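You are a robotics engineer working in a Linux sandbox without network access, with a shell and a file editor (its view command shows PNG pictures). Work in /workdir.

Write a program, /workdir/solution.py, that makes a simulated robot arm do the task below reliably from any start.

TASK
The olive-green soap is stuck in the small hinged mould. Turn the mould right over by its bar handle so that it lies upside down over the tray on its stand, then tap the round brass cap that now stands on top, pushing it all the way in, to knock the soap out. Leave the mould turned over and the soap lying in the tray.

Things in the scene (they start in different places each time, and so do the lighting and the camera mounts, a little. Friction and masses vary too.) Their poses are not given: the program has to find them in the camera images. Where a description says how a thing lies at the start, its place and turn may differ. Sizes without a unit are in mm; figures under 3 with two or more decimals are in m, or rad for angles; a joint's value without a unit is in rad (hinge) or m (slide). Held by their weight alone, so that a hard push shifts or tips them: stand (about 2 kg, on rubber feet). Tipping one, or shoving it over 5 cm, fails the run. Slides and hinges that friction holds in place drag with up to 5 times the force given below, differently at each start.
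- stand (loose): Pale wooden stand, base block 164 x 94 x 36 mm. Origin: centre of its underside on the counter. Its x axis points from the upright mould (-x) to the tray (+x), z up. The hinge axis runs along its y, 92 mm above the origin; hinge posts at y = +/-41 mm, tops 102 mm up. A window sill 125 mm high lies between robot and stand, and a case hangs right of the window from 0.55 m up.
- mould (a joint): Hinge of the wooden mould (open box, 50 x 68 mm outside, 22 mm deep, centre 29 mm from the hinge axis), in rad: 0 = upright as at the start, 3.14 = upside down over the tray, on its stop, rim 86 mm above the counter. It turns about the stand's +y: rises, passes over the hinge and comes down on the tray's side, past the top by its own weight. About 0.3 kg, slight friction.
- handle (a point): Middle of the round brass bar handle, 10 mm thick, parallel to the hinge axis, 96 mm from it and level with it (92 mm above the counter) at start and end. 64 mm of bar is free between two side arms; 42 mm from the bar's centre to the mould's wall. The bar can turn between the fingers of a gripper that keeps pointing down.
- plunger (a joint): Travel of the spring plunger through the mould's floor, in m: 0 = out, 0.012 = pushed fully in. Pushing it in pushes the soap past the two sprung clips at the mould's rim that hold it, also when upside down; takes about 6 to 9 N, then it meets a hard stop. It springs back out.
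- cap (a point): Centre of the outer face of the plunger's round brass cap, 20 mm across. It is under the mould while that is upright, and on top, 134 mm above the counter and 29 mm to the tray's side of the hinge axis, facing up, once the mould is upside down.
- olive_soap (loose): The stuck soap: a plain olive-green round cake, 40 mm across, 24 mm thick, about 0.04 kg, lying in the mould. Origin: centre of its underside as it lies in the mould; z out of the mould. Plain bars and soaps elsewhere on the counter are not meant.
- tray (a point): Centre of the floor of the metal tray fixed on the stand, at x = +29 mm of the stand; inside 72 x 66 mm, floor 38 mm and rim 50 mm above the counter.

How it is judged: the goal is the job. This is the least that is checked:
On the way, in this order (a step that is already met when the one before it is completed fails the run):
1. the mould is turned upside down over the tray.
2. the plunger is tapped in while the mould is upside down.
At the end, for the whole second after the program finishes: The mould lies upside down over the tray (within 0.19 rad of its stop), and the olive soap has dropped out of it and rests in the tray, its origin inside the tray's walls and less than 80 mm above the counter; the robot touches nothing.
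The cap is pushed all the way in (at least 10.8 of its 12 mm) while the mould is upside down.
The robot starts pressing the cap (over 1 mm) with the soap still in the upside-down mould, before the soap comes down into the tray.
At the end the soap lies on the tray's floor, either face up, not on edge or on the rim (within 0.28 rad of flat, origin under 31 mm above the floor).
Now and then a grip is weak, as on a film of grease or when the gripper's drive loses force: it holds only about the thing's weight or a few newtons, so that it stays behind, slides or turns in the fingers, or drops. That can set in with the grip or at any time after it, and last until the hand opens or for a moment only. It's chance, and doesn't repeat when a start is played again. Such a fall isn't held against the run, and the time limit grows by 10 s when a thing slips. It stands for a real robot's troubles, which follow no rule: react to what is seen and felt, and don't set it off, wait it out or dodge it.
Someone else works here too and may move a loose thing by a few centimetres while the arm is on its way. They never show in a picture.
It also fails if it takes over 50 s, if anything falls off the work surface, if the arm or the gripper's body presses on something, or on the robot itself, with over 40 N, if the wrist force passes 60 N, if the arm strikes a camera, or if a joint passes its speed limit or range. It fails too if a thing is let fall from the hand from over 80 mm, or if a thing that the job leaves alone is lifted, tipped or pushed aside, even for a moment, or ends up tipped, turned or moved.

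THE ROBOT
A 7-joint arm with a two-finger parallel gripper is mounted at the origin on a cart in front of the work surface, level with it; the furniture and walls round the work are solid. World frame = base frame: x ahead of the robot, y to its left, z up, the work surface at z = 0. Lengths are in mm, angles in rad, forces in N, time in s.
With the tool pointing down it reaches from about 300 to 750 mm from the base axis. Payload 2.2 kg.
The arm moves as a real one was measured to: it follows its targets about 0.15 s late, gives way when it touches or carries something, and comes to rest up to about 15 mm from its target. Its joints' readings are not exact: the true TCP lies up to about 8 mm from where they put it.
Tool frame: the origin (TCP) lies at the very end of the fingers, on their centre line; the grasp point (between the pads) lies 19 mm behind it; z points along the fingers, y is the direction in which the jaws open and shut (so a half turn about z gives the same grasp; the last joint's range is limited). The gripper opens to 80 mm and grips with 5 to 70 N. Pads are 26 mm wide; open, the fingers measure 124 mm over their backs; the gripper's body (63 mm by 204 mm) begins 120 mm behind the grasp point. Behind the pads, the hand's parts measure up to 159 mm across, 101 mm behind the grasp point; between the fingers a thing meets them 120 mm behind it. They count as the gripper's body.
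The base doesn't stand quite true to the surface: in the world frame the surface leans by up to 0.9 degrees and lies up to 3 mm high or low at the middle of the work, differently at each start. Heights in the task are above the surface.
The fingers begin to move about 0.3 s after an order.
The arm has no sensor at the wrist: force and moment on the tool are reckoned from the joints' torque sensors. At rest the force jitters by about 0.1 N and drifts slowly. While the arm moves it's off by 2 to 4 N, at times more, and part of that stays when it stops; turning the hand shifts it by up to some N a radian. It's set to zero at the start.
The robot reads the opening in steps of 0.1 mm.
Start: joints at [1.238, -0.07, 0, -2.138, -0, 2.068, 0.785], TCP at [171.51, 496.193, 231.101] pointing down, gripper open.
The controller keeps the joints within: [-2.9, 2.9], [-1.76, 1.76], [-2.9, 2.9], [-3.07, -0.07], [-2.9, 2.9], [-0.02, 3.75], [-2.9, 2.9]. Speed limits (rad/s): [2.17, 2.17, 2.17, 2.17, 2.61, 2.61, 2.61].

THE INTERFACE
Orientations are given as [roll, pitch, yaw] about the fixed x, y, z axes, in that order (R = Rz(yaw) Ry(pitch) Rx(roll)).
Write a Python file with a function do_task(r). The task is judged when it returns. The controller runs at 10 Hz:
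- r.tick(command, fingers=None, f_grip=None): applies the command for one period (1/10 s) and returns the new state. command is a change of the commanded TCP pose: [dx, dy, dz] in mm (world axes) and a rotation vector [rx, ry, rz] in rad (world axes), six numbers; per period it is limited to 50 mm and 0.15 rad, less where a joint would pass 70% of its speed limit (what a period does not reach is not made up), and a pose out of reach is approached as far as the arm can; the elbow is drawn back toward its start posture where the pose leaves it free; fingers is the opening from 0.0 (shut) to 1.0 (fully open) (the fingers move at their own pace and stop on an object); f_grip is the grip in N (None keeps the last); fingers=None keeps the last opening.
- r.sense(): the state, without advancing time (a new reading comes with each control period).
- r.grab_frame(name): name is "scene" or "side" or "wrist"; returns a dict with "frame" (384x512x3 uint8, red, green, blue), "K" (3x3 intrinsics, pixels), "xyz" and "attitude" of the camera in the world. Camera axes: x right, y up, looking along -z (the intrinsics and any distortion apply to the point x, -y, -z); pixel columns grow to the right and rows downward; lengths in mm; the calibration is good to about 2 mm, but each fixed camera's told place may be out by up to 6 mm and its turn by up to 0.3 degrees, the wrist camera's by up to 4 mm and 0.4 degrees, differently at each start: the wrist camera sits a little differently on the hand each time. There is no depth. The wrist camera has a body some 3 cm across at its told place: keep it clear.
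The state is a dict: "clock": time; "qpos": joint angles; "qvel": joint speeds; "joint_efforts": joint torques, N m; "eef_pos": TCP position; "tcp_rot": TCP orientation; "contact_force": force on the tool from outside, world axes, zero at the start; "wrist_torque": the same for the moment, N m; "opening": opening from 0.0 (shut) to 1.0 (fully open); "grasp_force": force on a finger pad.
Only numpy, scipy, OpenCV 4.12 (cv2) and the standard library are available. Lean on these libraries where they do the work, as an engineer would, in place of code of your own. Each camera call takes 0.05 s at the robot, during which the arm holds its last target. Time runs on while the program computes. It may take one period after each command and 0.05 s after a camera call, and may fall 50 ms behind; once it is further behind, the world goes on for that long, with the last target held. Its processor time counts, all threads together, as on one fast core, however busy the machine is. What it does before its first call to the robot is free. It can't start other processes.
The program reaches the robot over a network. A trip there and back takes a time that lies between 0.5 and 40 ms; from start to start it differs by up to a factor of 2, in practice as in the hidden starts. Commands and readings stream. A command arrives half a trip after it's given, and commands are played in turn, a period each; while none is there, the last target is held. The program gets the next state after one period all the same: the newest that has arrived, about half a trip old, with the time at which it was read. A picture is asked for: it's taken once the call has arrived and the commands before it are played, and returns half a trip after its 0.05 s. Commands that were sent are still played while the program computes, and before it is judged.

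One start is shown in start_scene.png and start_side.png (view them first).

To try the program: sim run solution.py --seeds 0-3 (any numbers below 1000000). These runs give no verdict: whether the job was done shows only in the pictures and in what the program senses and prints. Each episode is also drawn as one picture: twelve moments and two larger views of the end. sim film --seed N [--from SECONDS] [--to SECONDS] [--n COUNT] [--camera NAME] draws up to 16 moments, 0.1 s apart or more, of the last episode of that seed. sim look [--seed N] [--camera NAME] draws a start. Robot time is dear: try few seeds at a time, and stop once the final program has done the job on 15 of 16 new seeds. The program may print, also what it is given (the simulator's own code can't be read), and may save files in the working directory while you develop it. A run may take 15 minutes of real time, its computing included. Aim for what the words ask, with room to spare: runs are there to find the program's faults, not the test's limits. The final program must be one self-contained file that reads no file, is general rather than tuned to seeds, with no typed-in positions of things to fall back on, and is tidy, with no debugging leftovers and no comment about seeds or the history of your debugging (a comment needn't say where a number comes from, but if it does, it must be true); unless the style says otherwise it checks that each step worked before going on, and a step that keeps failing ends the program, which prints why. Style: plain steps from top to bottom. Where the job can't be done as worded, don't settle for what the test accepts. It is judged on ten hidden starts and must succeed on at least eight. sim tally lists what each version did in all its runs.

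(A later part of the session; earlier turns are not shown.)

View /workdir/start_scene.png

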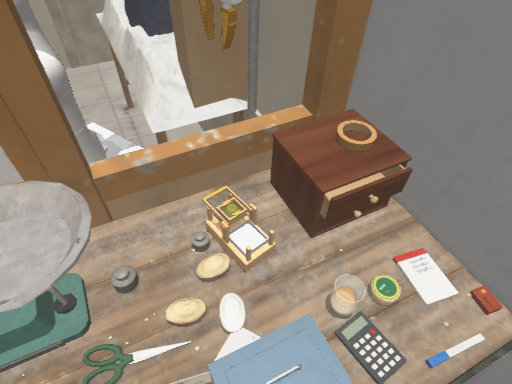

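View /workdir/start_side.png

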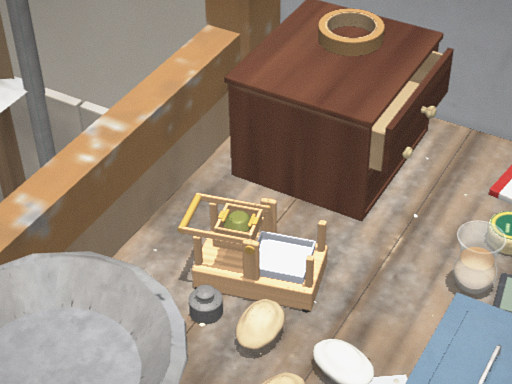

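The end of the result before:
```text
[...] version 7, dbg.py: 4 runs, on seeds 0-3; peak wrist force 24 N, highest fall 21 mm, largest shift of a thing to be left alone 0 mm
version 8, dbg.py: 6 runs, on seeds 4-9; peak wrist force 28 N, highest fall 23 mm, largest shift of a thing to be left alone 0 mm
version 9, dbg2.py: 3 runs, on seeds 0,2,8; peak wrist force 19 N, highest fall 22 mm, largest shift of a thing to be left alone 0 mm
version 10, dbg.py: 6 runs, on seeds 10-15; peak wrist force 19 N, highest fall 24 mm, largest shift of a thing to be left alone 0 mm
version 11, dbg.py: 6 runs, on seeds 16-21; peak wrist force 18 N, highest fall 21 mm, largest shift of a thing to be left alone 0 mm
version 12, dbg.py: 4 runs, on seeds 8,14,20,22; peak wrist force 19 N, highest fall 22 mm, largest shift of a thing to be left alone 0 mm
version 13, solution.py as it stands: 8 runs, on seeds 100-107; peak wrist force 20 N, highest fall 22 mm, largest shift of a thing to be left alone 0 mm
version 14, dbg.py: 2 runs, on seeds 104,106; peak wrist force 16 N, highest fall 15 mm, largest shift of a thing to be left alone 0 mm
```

```bash
cd /workdir && sed -n 286,362p solution.py; cat fake.py u.py; ls -t d | head -50
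```

```bash
cd /workdir && python3 v.py 547930 press_cap | head -60
```

```text
    hand clear of the furniture. The first and the last lean may be given."""
    count, delta = len(points), 1e-4

    def cost(flat):
        leans = flat.reshape(count, 2)
        trials = np.vstack([leans, leans + [delta, 0], leans + [0, delta]])
        each = crowding(stand, np.tile(points, (3, 1)), trials).reshape(3, count)
        change = np.diff(leans, axis=0, prepend=leans[:1], append=leans[-1:])
        slope = (each[1:] - each[0]).T / delta - 40 * np.diff(change, axis=0)
        return each[0].sum() + 20 * (change ** 2).sum(), slope.ravel()

    low, high = np.tile(LEAST_LEAN, (count, 1)), np.tile(MOST_LEAN, (count, 1))
    high[-1, 1] = last_back
    for index, lean in ((0, first), (-1, last)):
        if lean is not None:
            low[index] = high[index] = lean
    guess = np.clip(MOST_LEAN * [0.9, 0.2], low, high)
    best = minimize(cost, guess.ravel(), jac=True, bounds=Bounds(low.ravel(), high.ravel()),
                    options={"maxfun": 60, "ftol": 1e-4})
    return best.x.reshape(count, 2)


def pose(stand, point, lean, part=GRASP_POINT):
    """The TCP's place and orientation that put a part of the hand at a point of the stand."""
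    turn = leaning(stand, lean)
    return stand.world(point) - turn.apply(part), turn


def plan_swing(stand, start):
    """The bar's way round the hinge from the angle `start`, and the lean at each point of it."""
    angles = np.linspace(start, LET_GO_ANGLE, int((LET_GO_ANGLE - start) / 0.2) + 2)
    points = [handle(angle) for angle in angles]
    return points, plan_leans(stand, points, last_back=BACK_BY_MOULD)


# ---------------------------------------------------------------- moving

class Arm:
    """Keeps the wanted TCP pose, and trims on the command that make up for the arm's give."""

    def __init__(self, robot):
        self.robot = robot
        self.state = robot.sense()
        self.wanted = np.array(self.state["eef_pos"])
        self.turn = Rotation.from_euler("xyz", self.state["tcp_rot"])
        self.sent = self.due = self.wanted, self.turn
        self.trim = np.zeros(3)
        self.lean_trim = 0.0
        self.in_contact = False
        self.camera_error = wrist_camera_error(View(robot.grab_frame("wrist")), self.state)

    @property
    def force(self):
        return np.array(self.state["contact_force"])

    @property
    def opening(self):
        return self.state["opening"] * FULL_OPENING

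    @property
    def grasp_point(self):
        return self.wanted + self.turn.apply(GRASP_POINT)

    def look(self, camera):
        view = View(self.robot.grab_frame(camera))
        if camera == "wrist":
            view.place += self.turn.apply(self.camera_error)
        return view

    def step(self, place, turn, **fingers):
        target = place + self.trim, turn * Rotation.from_euler("y", self.lean_trim)
        command = np.append(target[0] - self.sent[0], (target[1] * self.sent[1].inv()).as_rotvec())
        self.state = self.robot.tick(command, **fingers)
        # The readings trail the commands: what is due now was wanted two periods ago.
        twist = Rotation.from_euler("xyz", self.state["tcp_rot"]).inv() * self.due[1]
        self.lean_trim = np.clip(self.lean_trim + 0.15 * twist.as_rotvec()[1], -0.06, 0.06)
        if not self.in_contact:
from u import *
class Fake:
    def __init__(s,w,k): s.q=Q0.copy();s.w=np.array(w);s.k=k;s.t=0;s.H=[];s.P=[];T=fk(s.q)[-1];s.p=T[:3,3].copy();s.R=Ro.from_matrix(T[:3,:3])
    def sense(s): return dict(clock=s.t,qpos=s.q,eef_pos=s.p.copy(),tcp_rot=s.R.as_euler('xyz'),joint_efforts=np.zeros(7),contact_force=np.zeros(3),opening=1)
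    def tick(s,c,f=None,g=None):
        s.p=s.p+c[:3];s.R=Ro.from_rotvec(c[3:])*s.R;s.q=step(s.q,s.p,s.R,s.w,s.k);s.t+=.1;s.H.append((s.t,s.p,s.q));return s.sense()
    def grab_frame(s,n):
        s.t+=.087
        if n=='wrist': s.P.append(s.q)
def step(q,p,R,w,k):
    for i in range(3):
        F=fk(q);T=F[-1]
        J=np.array([np.r_[np.cross(f[:3,2],T[:3,3]-f[:3,3])/1000,f[:3,2]] for f in F[:7]]).T
        e=np.r_[(p-T[:3,3])/1000,(R*Ro.from_matrix(T[:3,:3]).inv()).as_rotvec()]
        P=np.linalg.pinv(J);q=q+P@e+(i==0)*k*(np.eye(7)-P@J)@(w*(Q0-q))
    return q
def run(fn,w,k,cut=None):
    src=open(fn).read().replace('pickle.dump(','(lambda *a:0)(').replace("open('d/","str('").replace(",'wb')",")")
    if cut: src=src.split(cut)[0]
    g={'print':lambda *a:0};exec(src,g);r=Fake(w,k);g['do_task'](r);return r
if __name__=='__main__':
    o3,l=pickle.load(open('d/p3.pkl','rb'));o2=pickle.load(open('d/p2.pkl','rb'))
    print([x['s']['qpos'][2].round(3) for x in o2+o3]);print([L[-1]['clock'] for L in l],[s['qpos'][2].round(3) for s in l[1][::8]])
    for w in ([0,1,1,1,1,1,1],[0,1,1,1,1,1,0],[0,0,1,0,0,0,0],[1]*7):
        for k in (.002,.02,.05,.1):
            print(w,k,np.array([q[2] for q in run('p2.py',w,k).P+run('p3.py',w,k,'    R=ori(-26,0,0)').P]))
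import numpy as np, pickle, cv2, glob
from scipy.spatial.transform import Rotation as Ro
def Rc(f): return Ro.from_euler('xyz',f['attitude']).as_matrix()@np.diag([1,-1,-1.])
def ray(f,uv):
    d=Rc(f)@np.linalg.solve(f['K'],[uv[0],uv[1],1.]); return d/np.linalg.norm(d)
def onz(f,uv,z):
    d=ray(f,uv); return f['xyz']+d*(z-f['xyz'][2])/d[2]
def proj(f,P):
    q=(np.atleast_2d(P)-f['xyz'])@Rc(f)@f['K'].T; return q[:,:2]/q[:,2:]
def tri(*a):
    A=0;b=0
    for f,uv in a:
        d=ray(f,uv);M=np.eye(3)-np.outer(d,d);A=A+M;b=b+M@f['xyz']
    return np.linalg.solve(A,b)
np.set_printoptions(precision=2,suppress=True,linewidth=200)
DH=[(0,333,0),(0,0,-np.pi/2),(0,316,np.pi/2),(82.5,0,np.pi/2),(-82.5,384,-np.pi/2),(0,0,np.pi/2),(88,0,np.pi/2)]
Q0=np.array([1.238,-0.07,0,-2.138,0,2.068,0.785])
def fk(q,L=None):
    T=np.eye(4);o=[]
    for (a,d,al),t in zip(DH,q):
        c,s,ca,sa=np.cos(t),np.sin(t),np.cos(al),np.sin(al)
        T=T@np.array([[c,-s,0,a],[s*ca,c*ca,-sa,-d*sa],[s*sa,c*sa,ca,d*ca],[0,0,0,1]]);o.append(T)
    E=np.eye(4);E[:3,:3]=Ro.from_euler('z',-np.pi/4).as_matrix();E[2,3]=LT if L is None else L
    return o+[T@E]
LT=fk(Q0,0)[-1][2,3]-231.101
def ik(q,p,R,it=30,k=0.1):
    q=q.copy()
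    for i in range(it):
        F=fk(q);T=F[-1]
        J=np.array([np.r_[np.cross(f[:3,2],T[:3,3]-f[:3,3])/1000,f[:3,2]] for f in F[:7]]).T
        e=np.r_[(p-T[:3,3])/1000,(R*Ro.from_matrix(T[:3,:3]).inv()).as_rotvec()]
        P=np.linalg.pinv(J);d=P@e+k*(np.eye(7)-P@J)@(Q0-q)
        q+=d*min(1,.2/(abs(d).max()+1e-9))
    return q
r547930.pkl
r568126.pkl
r566270.pkl
r544836.pkl
r542473.pkl
r559113.pkl
p0_22004412_843382.pkl
r563601.pkl
r525755.pkl
r532528.pkl
r568659.pkl
r539692.pkl
r562789.pkl
r532570.pkl
r568057.pkl
r556916.pkl
r546242.pkl
r552953.pkl
r533036.pkl
r561093.pkl
r547881.pkl
r528095.pkl
r545909.pkl
r561592.pkl
r562293.pkl
r518313.pkl
p3.pkl
p0_17664928_841520.pkl
p0_17664693_849330.pkl
p0_17664458_885965.pkl
p0_17662145_867497.pkl
p0_17657872_878248.pkl
p0_17657628_853849.pkl
p0_17657495_885373.pkl
p0_17657418_854561.pkl
p2.pkl
p0_16883403_860585.pkl
```

```text
press 24.2 [584.7  61.1 176.6] [-2.9 -0.9  3.4] tr [-4.9 -7.   7. ] F [ 0.9 -0.5 -1.8] 0.5 clr 38 65 78
press 24.3 [584.3  61.  176.4] [-3.8 -0.6  5.5] tr [-4.4 -6.8  6.6] F [ 1.2 -0.6 -1.5] 0.5 clr 38 64 78
press 24.4 [583.5  60.6 175.8] [-5.4 -0.4  8.3] tr [-3.8 -6.6  6.3] F [ 0.8 -1.1 -1. ] 0.5 clr 38 64 77
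press 24.5 [582.3  59.9 174.7] [-7.4 -0.6 10.7] tr [-3.1 -6.3  5.8] F [ 0.7 -1.  -1.3] 0.5 clr 38 62 75
press 24.6 [581.3  58.9 173. ] [-8.9 -1.1 11.3] tr [-2.1 -6.   5.2] F [-0.1 -0.7 -0.9] 0.5 clr 38 60 73
press 24.7 [581.6  58.2 170.6] [-8.9 -1.6 10.1] tr [-0.7 -5.6  4.2] F [-0.5 -0.8 -0.8] 0.5 clr 37 58 71
press 24.8 [582.4  57.8 168.6] [-8.2 -2.1  8.1] tr [ 0.7 -5.3  3. ] F [-1.2  0.  -0.6] 0.5 clr 37 56 70
press 24.9 [583.6  57.6 167.2] [-6.9 -2.2  6.7] tr [ 2.2 -4.8  1.7] F [-1.2  0.8 -0.3] 0.5 clr 37 55 69
press 25.0 [584.8  57.7 165.9] [-5.7 -2.2  5.4] tr [ 3.4 -4.4  0.5] F [-0.8  0.7 -0.2] 0.5 clr 38 54 68
press 25.1 [585.8  57.7 164.7] [-4.7 -2.1  4.2] tr [ 4.4 -4.  -0.4] F [-0.9  0.6 -0. ] 0.5 clr 38 53 67
press 25.2 [586.6  57.8 163.6] [-3.9 -2.1  3.1] tr [ 5.3 -3.7 -1.2] F [-0.8  0.7  0.2] 0.5 clr 38 52 66
press 25.3 [587.4  57.8 162.6] [-3.1 -2.1  2.1] tr [ 6.  -3.3 -1.8] F [-0.5  0.4  0.1] 0.5 clr 38 51 65
press 25.4 [588.   57.7 161.8] [-2.5 -2.1  1.3] tr [ 6.5 -2.9 -2.1] F [-0.5 -0.1 -0. ] 0.5 clr 38 51 65
press 25.5 [588.6  57.8 161.4] [-2.  -2.1  0.9] tr [ 7.  -2.5 -2.4] F [-0.6 -0.4 -0.3] 0.5 clr 38 51 64
press 25.6 [589.1  57.9 161.2] [-1.4 -1.9  0.7] tr [ 7.3 -2.1 -2.5] F [-0.8 -0.2 -0. ] 0.5 clr 38 50 64
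press 25.7 [589.6  58.1 161.1] [-0.9 -1.7  0.6] tr [ 7.6 -1.8 -2.6] F [-0.7 -0.4 -0.2] 0.5 clr 38 51 64
press 25.8 [590.1  58.3 161.1] [-0.5 -1.5  3.1] tr [ 7.8 -1.5 -2.8] F [-0.8 -0.3 -0.4] 0.5 clr 38 51 64
press 25.9 [590.5  58.5 160.7] [-0.1 -1.4  5.2] tr [ 7.8 -1.2 -2.9] F [-1.1 -0.4 -0.3] 0.5 clr 38 50 64
press 26.0 [590.9  58.6 159. ] [ 0.4 -1.2  5.9] tr [ 7.9 -1.  -2.9] F [-0.7 -0.3 -0.1] 0.5 clr 39 49 62
press 26.1 [591.4  58.7 156.2] [ 0.8 -1.1  5.7] tr [ 7.8 -0.7 -3.1] F [-0.6  0.2  0.1] 0.5 clr 39 46 59
press 26.2 [591.8  58.8 153.4] [ 1.3 -1.1  5.3] tr [ 7.6 -0.5 -3.2] F [-0.3  0.  -0.2] 0.5 clr 40 43 56
press 26.3 [592.2  58.8 150.8] [ 1.7 -1.1  5.3] tr [ 7.4 -0.3 -3.3] F [-0.5 -0.  -0.7] 0.5 clr 40 40 54
press 26.4 [592.6  58.9 148.6] [ 2.1 -1.   5.6] tr [ 7.1 -0.1 -3.3] F [-0.6  0.2 -1. ] 0.5 clr 41 38 52
press 26.5 [593.   58.9 146.6] [ 2.5 -0.9  6.1] tr [ 6.7  0.  -3.4] F [-0.8  0.2 -1. ] 0.5 clr 41 36 49
press 26.6 [593.4  59.  144.4] [ 2.9 -0.8  6.4] tr [ 6.3  0.2 -3.6] F [-0.9 -0.3 -0.4] 0.5 clr 42 33 47
press 26.7 [593.4  59.  142.3] [ 2.9 -0.9  6.7] tr [ 5.8  0.4 -3.9] F [-1.3 -0.5  0. ] 0.5 clr 42 31 45
press 26.8 [593.4  58.9 140.3] [ 2.9 -1.   7.3] tr [ 5.2  0.5 -4.2] F [-0.7 -0.3  1.2] 0.5 clr 42 29 43
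press 26.9 [593.4  58.9 138.7] [ 2.8 -1.   8.2] tr [ 5.2  0.5 -4.2] F [-0.4  0.1  1.4] 0.5 clr 42 28 41
press 27.0 [593.4  58.8 136.8] [ 2.9 -1.   8.7] tr [ 5.2  0.5 -4.2] F [-0.1  0.5  1.7] 0.5 clr 42 26 40
press 27.1 [593.4  58.8 134.5] [ 2.9 -1.   9. ] tr [ 5.2  0.5 -4.2] F [0.1 0.5 1.5] 0.5 clr 42 24 37
press 27.2 [593.4  58.8 131.5] [ 2.9 -1.1  8.5] tr [ 5.2  0.5 -4.2] F [0.8 0.7 1.4] 0.5 clr 43 21 34
press 27.3 [593.6  58.8 129.3] [ 3.1 -1.1  8.8] tr [ 5.2  0.5 -4.2] F [1.1 1.2 5.5] 0.5 clr 43 19 32
press 27.4 [593.6  58.8 129.2] [ 3.1 -1.  11.2] tr [ 5.2  0.5 -4.2] F [0.9 0.9 6.1] 0.5 clr 43 19 32
press 27.5 [593.7  58.8 128.9] [ 3.2 -1.  13.3] tr [ 5.2  0.5 -4.2] F [ 1.5 -0.1  3.8] 0.5 clr 43 19 32
press 27.6 [597.6  59.5 125.1] [ 7.  -0.4 12.1] tr [ 5.2  0.5 -4.2] F [2.4 0.6 3.7] 0.5 clr 43 16 30
press 27.7 [598.9  58.7 120.5] [ 8.4 -1.1 10. ] tr [ 5.2  0.5 -4.2] F [4.1 0.3 4.6] 0.5 clr 43 12 25
press 27.8 [599.4  58.5 118.3] [ 8.3 -2.8  5.2] tr [ 5.2  0.5 -4.2] F [3.8 1.2 9. ] 0.5 clr 44 10 23
press 27.9 [599.5  58.5 118.4] [ 7.2 -5.5  0.2] tr [ 5.2  0.5 -4.2] F [3.  0.7 7.9] 0.5 clr 44 10 23
press 28.0 [600.   58.7 118.8] [ 5.8 -9.5 -7.1] tr [ 5.2  0.5 -4.2] F [ 1.1 -1.   4.3] 0.5 clr 44 11 24
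press 28.1 [601.3  59.6 119.9] [  4.7 -14.3 -17. ] tr [ 5.2  0.5 -4.2] F [ 0.2 -0.5  0.5] 0.5 clr 44 12 25
press 28.2 [605.2  64.2 123.1] [  6.1 -15.4 -24.8] tr [ 5.2  0.5 -4.2] F [-0.6 -0.9 -2.9] 0.5 clr 44 17 29
press 28.3 [608.5  71.7 130.3] [  6.9 -13.6 -28.7] tr [ 5.2  0.5 -4.2] F [ 0.5 -0.2 -3.2] 0.5 clr 45 27 37
press 28.4 [610.8  79.  141.8] [  7.3 -10.6 -25.5] tr [ 5.2  0.5 -4.2] F [-0.1 -1.7 -2.9] 0.5 clr 46 39 47
press 28.5 [612.7  85.4 153.8] [  7.9  -7.1 -19. ] tr [ 5.2  0.5 -4.2] F [ 0.6 -1.3 -2.1] 0.5 clr 48 51 59
press 28.6 [613.5  89.8 163.4] [  8.1  -4.2 -12.2] tr [ 5.2  0.5 -4.2] F [ 0.4 -1.5 -2.1] 0.5 clr 49 60 68
press 30.5 [583.   61.3 175.4] [-4.6 -0.7  2.1] tr [ 2.  -5.   1.9] F [ 0.4  0.8 -0.6] 0.5 clr 38 65 78
press 30.6 [583.2  61.3 175.3] [-4.9 -0.3  4.4] tr [ 2.7 -4.9  1.8] F [ 0.3  0.8 -0.7] 0.5 clr 38 65 78
press 30.7 [583.8  61.2 175.2] [-5.1  0.2  7.7] tr [ 3.5 -4.7  1.6] F [-0.   0.4 -0.3] 0.5 clr 38 65 78
press 30.8 [584.8  60.8 174.5] [-4.9  0.3 10.5] tr [ 4.1 -4.6  1.3] F [ 0.1  0.3 -0.1] 0.5 clr 37 65 78
press 30.9 [585.9  60.  172.2] [-4.4 -0.1 10.5] tr [ 4.7 -4.4  0.6] F [-0.1 -0.   0.2] 0.5 clr 37 63 76
press 31.0 [587.   59.1 168.2] [-3.5 -0.8  7.6] tr [ 5.3 -4.2 -0.2] F [-0.2  0.5 -0.2] 0.5 clr 37 59 72
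press 31.1 [587.9  58.5 164.1] [-2.6 -1.4  3.6] tr [ 5.8 -4.  -1. ] F [-0.5  0.   0.1] 0.5 clr 38 55 68
press 31.2 [588.3  58.3 161.5] [-2.2 -1.5  0.9] tr [ 6.2 -3.7 -1.4] F [-0.7  0.1 -0.1] 0.5 clr 38 52 65
press 31.3 [588.6  58.4 160.7] [-1.9 -1.4  0.2] tr [ 6.6 -3.4 -1.6] F [-0.7 -0.  -0.3] 0.5 clr 38 51 64
press 31.4 [588.8  58.5 160.7] [-1.7 -1.4  0.1] tr [ 6.9 -3.2 -1.6] F [-0.9 -0.2 -0.3] 0.5 clr 38 51 64
press 31.5 [588.9  58.6 160.6] [-1.6 -1.3  0.1] tr [ 7.2 -2.9 -1.6] F [-0.7 -0.1 -0.2] 0.5 clr 38 51 64
press 31.6 [589.1  58.6 160.7] [-1.4 -1.2  0.1] tr [ 7.5 -2.7 -1.7] F [-0.9 -0.1 -0.1] 0.5 clr 38 51 64
press 31.7 [589.3  58.7 160.8] [-1.3 -1.1  2.8] tr [ 7.8 -2.5 -1.7] F [-1.1 -0.1 -0.5] 0.5 clr 38 52 64
press 31.8 [589.5  58.8 160.6] [-1.  -1.1  5.1] tr [ 8.  -2.3 -1.7] F [-1.1 -0.1 -0.3] 0.5 clr 38 51 64
press 31.9 [589.8  58.9 158.9] [-0.7 -1.   5.9] tr [ 8.2 -2.1 -1.7] F [-0.6  0.5  0.2] 0.5 clr 39 50 63
Traceback (most recent call last):
  File "/workdir/v.py", line 8, in <module>
    R=Ro.from_euler('xyz',s['tcp_rot']);print(ph[:5],'%.1f'%s['clock'],s['eef_pos'],s['eef_pos']-p,'tr',tr,'F',s['contact_force'],'%.1f'%(s['opening']*80),'clr %.0f %.0f %.0f'%(clr.clear(s['qpos']).min(),*c5.hand(s['eef_pos'],R)))
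                                        ~~~~~^^^^^^^^^^^^^^^^^^^^^^^^^^^^^^^^^^^^^^^^^^^^^^^^^^^^^^^^^^^^^^^^^^^^^^^^^^^^^^^^^^^^^^^^^^^^^^^^^^^^^^^^^^^^^^^^^^^^^^^^^^^^^^^^^^^^^^^^^^^^^^^^^^^^^^^^^^^^^^^^^^^^^^^^^^^^^^^^^^^^^^^^^
BrokenPipeError: [Errno 32] Broken pipe
```

```bash
cd /workdir && cat > t11.py <<'F'
from u import *
import os,solution as S
ims=[]
for fn in sorted(glob.glob('d/r*.pkl'),key=os.path.getmtime)[::-1]:
    try: L,F,RES=pickle.load(open(fn,'rb'))
    except Exception: continue
    W=[(ph,f,s) for n,ph,f,s in F if n=='wrist']
    e=S.wrist_camera_error(S.View(W[0][1]),W[0][2])
    sh=[w for w in W if w[2]['opening']<.02]
    if not sh: continue
    ph,f,s=sh[0];R=Ro.from_euler('xyz',s['tcp_rot'])
    P=s['eef_pos']+R.apply(S.TIP_CORNER)
    a=proj(f,P)[0];b=proj(f,P-R.apply(e))[0]
    print(fn,e,a,b,R.inv().apply(f['xyz']-s['eef_pos']))
    x=cv2.resize(f['frame'][...,::-1][int(a[1])-90:int(a[1])+40,205:335],None,fx=3,fy=3,interpolation=cv2.INTER_CUBIC)
    for p,c in((a,(0,0,255)),(b,(255,0,0))): cv2.circle(x,(int((p[0]-205)*3+1),int((p[1]-int(a[1])+90)*3+1)),3,c,-1)
    cv2.putText(x,fn[3:9],(5,20),0,.6,(255,255,255),2);ims.append(x)
ims=ims[:15]
cv2.imwrite('m.png',np.vstack([np.hstack(ims[i:i+5]) for i in range(0,15,5)]))
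F
python3 t11.py
```

View /workdir/m.png

```text
d/r547930.pkl [4.19 3.18 1.55] [269.32 214.4 ] [263.9  222.08] [  80.66   -8.03 -185.36]
d/r566270.pkl [2.56 1.25 0.93] [269.47 214.34] [267.34 219.03] [  80.64   -8.06 -185.1 ]
d/r544836.pkl [ 2.27 -0.39  0.88] [270.45 213.53] [271.14 217.72] [  80.19   -8.44 -185.06]
d/r542473.pkl [ 2.27 -0.09  0.87] [269.95 213.7 ] [270.12 217.88] [  80.2    -8.25 -185.12]
d/r559113.pkl [ 3.61 -0.98  1.45] [270.27 213.56] [271.98 220.25] [  80.17   -8.36 -185.06]
d/r563601.pkl [ 0.37 -0.37  0.15] [269.96 213.73] [270.6  214.42] [  80.21   -8.27 -185.15]
d/r525755.pkl [ 4.41 -0.84  1.78] [270.47 213.91] [271.96 222.11] [  80.31   -8.5  -184.75]
d/r532528.pkl [0. 0. 0.] [270.35 213.88] [270.35 213.88] [  80.28   -8.39 -184.71]
d/r568659.pkl [4.43 0.62 1.72] [270.4  213.86] [269.36 222.06] [  80.29   -8.5  -184.93]
d/r539692.pkl [0.1  0.18 0.03] [269.84 213.86] [269.53 214.04] [  80.28   -8.22 -185.49]
d/r562789.pkl [2.57 4.01 0.89] [269.66 214.14] [262.8  218.82] [  80.46   -8.17 -185.35]
d/r532570.pkl [ 3.6  -1.35  1.47] [269.7  214.17] [272.05 220.85] [  80.48   -8.2  -185.38]
d/r568057.pkl [ 1.97 -2.24  0.87] [269.78 213.71] [273.65 217.4 ] [  80.19   -8.17 -185.12]
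d/r556916.pkl [2.57 2.58 0.9 ] [269.99 213.76] [265.58 218.44] [  80.25   -8.3  -185.17]
d/r546242.pkl [1.47 0.2  0.54] [270.22 213.93] [269.88 216.62] [  80.34   -8.43 -185.24]
d/r552953.pkl [ 3.34 -0.86  1.33] [270.6  213.27] [272.11 219.46] [  79.93   -8.61 -185.17]
d/r533036.pkl [ 3.6  -1.08  1.45] [270.59 213.51] [272.48 220.21] [  80.08   -8.59 -184.95]
d/r561093.pkl [ 2.54 -0.61  1.  ] [269.93 213.73] [271.   218.42] [  80.2    -8.26 -185.15]
d/r547881.pkl [0.1  0.15 0.03] [269.98 213.9 ] [269.72 214.09] [  80.26   -8.26 -185.16]
d/r528095.pkl [2.01 0.86 0.73] [270.19 213.86] [268.73 217.54] [  80.24   -8.42 -185.2 ]
d/r545909.pkl [ 2.26 -1.17  0.92] [270.04 213.84] [272.07 218.03] [  80.24   -8.3  -185.14]
d/r561592.pkl [-1.56 -1.21 -0.5 ] [269.51 213.98] [271.57 211.17] [  80.37   -8.1  -185.39]
d/r562293.pkl [3.11 2.83 1.11] [270.21 214.06] [265.38 219.74] [  80.43   -8.44 -185.23]
d/r518313.pkl [ 2.   -0.13  0.76] [270.33 213.85] [270.57 217.54] [  80.29   -8.46 -185.  ]
```

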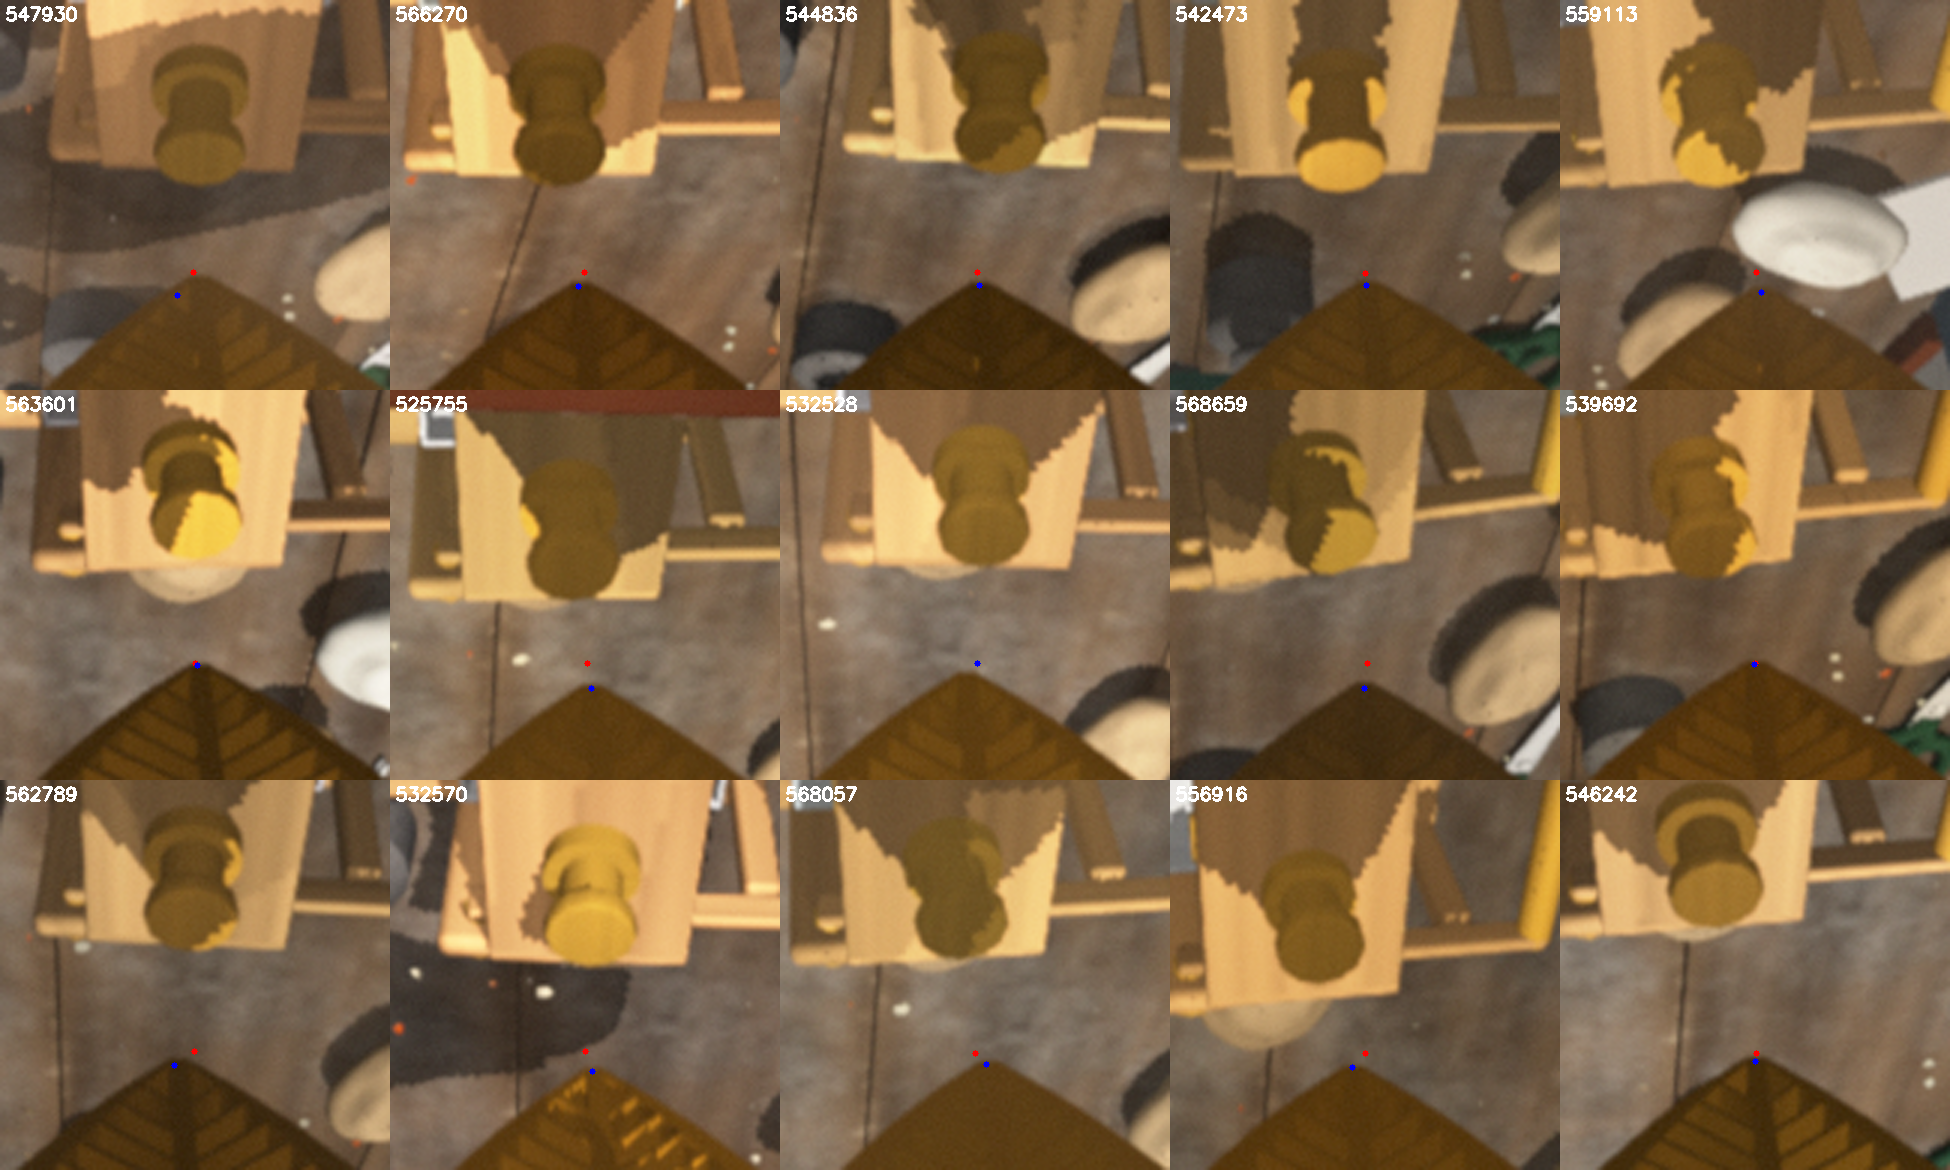

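```bash
cd /workdir && cat > t12.py <<'F'
from u import *
import os,solution as S
def apex(view,exp):
    down,across=np.mgrid[-8:33,-36:37]
    depth=down-0.7*np.maximum(abs(across)-2,0)
    wedge=np.float32(np.sign(depth)*(abs(depth)<5))
    col,row=np.rint(exp).astype(int);sl=16
    win=np.clip(view.yellow,0,0.5)[row-8-sl:row+33+sl,col-36-sl:col+37+sl]
    m=cv2.matchTemplate(win,wedge-wedge.mean(),cv2.TM_CCORR)/(wedge>0).sum()
    _,c,_,p=cv2.minMaxLoc(m)
    return np.add(p,[col-sl,row-sl]),c
ims=[];ov=[]
for fn in sorted(glob.glob('d/r*.pkl'),key=os.path.getmtime)[::-1]:
    try: L,F,RES=pickle.load(open(fn,'rb'))
    except Exception: continue
    W=[(ph,f,s) for n,ph,f,s in F if n=='wrist']
    if len(W)>1: ov.append(W[1][1]['frame'][...,::-1].copy());cv2.polylines(ov[-1],[np.array([[130,340],[270,216],[410,340]])],False,(0,0,255))
    e=S.wrist_camera_error(S.View(W[0][1]),W[0][2])
    o=[]
    for ph,f,s in W:
        if s['opening']>.02: continue
        R=Ro.from_euler('xyz',s['tcp_rot']);P=s['eef_pos']+R.apply(S.TIP_CORNER)
        a=proj(f,P)[0];b=proj(f,P-R.apply(e))[0]
        p,c=apex(S.View(f),a);o.append(f'{p} {c:.2f}')
    if o: print(fn,b,*o)
cv2.imwrite('m.png',np.vstack([np.hstack(ov[i:i+4]) for i in range(0,12,4)]))
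F
python3 t12.py
```

View /workdir/m.png

```text
d/r547930.pkl [264.31 221.79] [272 214] 0.27 [272 214] 0.28 [272 214] 0.28 [272 214] 0.28 [273 214] 0.24
d/r566270.pkl [267.81 218.61] [269 216] 0.39 [285 227] 0.23
d/r544836.pkl [270.69 218.05] [273 215] 0.38 [273 215] 0.22
d/r542473.pkl [270.05 217.56] [272 215] 0.36 [272 215] 0.23
d/r559113.pkl [271.69 220.56] [273 218] 0.24 [274 218] 0.21
d/r563601.pkl [270.62 214.56] [273 212] 0.38 [286 221] 0.21
d/r525755.pkl [271.44 222.08] [273 220] 0.38 [273 220] 0.24
d/r532528.pkl [269.97 213.86] [268 215] 0.40 [268 215] 0.27
d/r568659.pkl [268.99 222.03] [271 219] 0.31 [271 219] 0.18
d/r539692.pkl [269.63 214.08] [271 211] 0.36 [271 211] 0.23
d/r562789.pkl [263.12 218.55] [265 215] 0.35 [265 215] 0.22
d/r532570.pkl [272.33 220.55] [274 218] 0.41 [274 219] 0.32
d/r568057.pkl [273.83 217.59] [276 215] 0.38 [286 221] 0.20
d/r556916.pkl [265.62 218.51] [267 216] 0.37 [283 227] 0.21
d/r546242.pkl [269.67 216.55] [271 213] 0.38 [285 222] 0.22
d/r552953.pkl [271.54 220.02] [273 219] 0.40 [273 219] 0.39
d/r533036.pkl [271.92 220.54] [274 218] 0.38 [274 218] 0.38
d/r561093.pkl [270.99 218.54] [274 215] 0.29 [274 215] 0.29 [274 215] 0.28 [274 215] 0.28 [274 215] 0.27
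d/r547881.pkl [269.7 214.1] [271 211] 0.35 [272 211] 0.36 [272 211] 0.36 [272 211] 0.36 [272 211] 0.36
d/r528095.pkl [268.53 217.56] [270 215] 0.39 [270 215] 0.39
d/r545909.pkl [271.99 218.05] [274 216] 0.37 [274 216] 0.37
d/r561592.pkl [272.08 211.02] [273 208] 0.33 [273 208] 0.33
d/r562293.pkl [265.17 219.54] [266 217] 0.38 [266 217] 0.38
d/r518313.pkl [270.22 217.52] [271 215] 0.35 [271 215] 0.34
```

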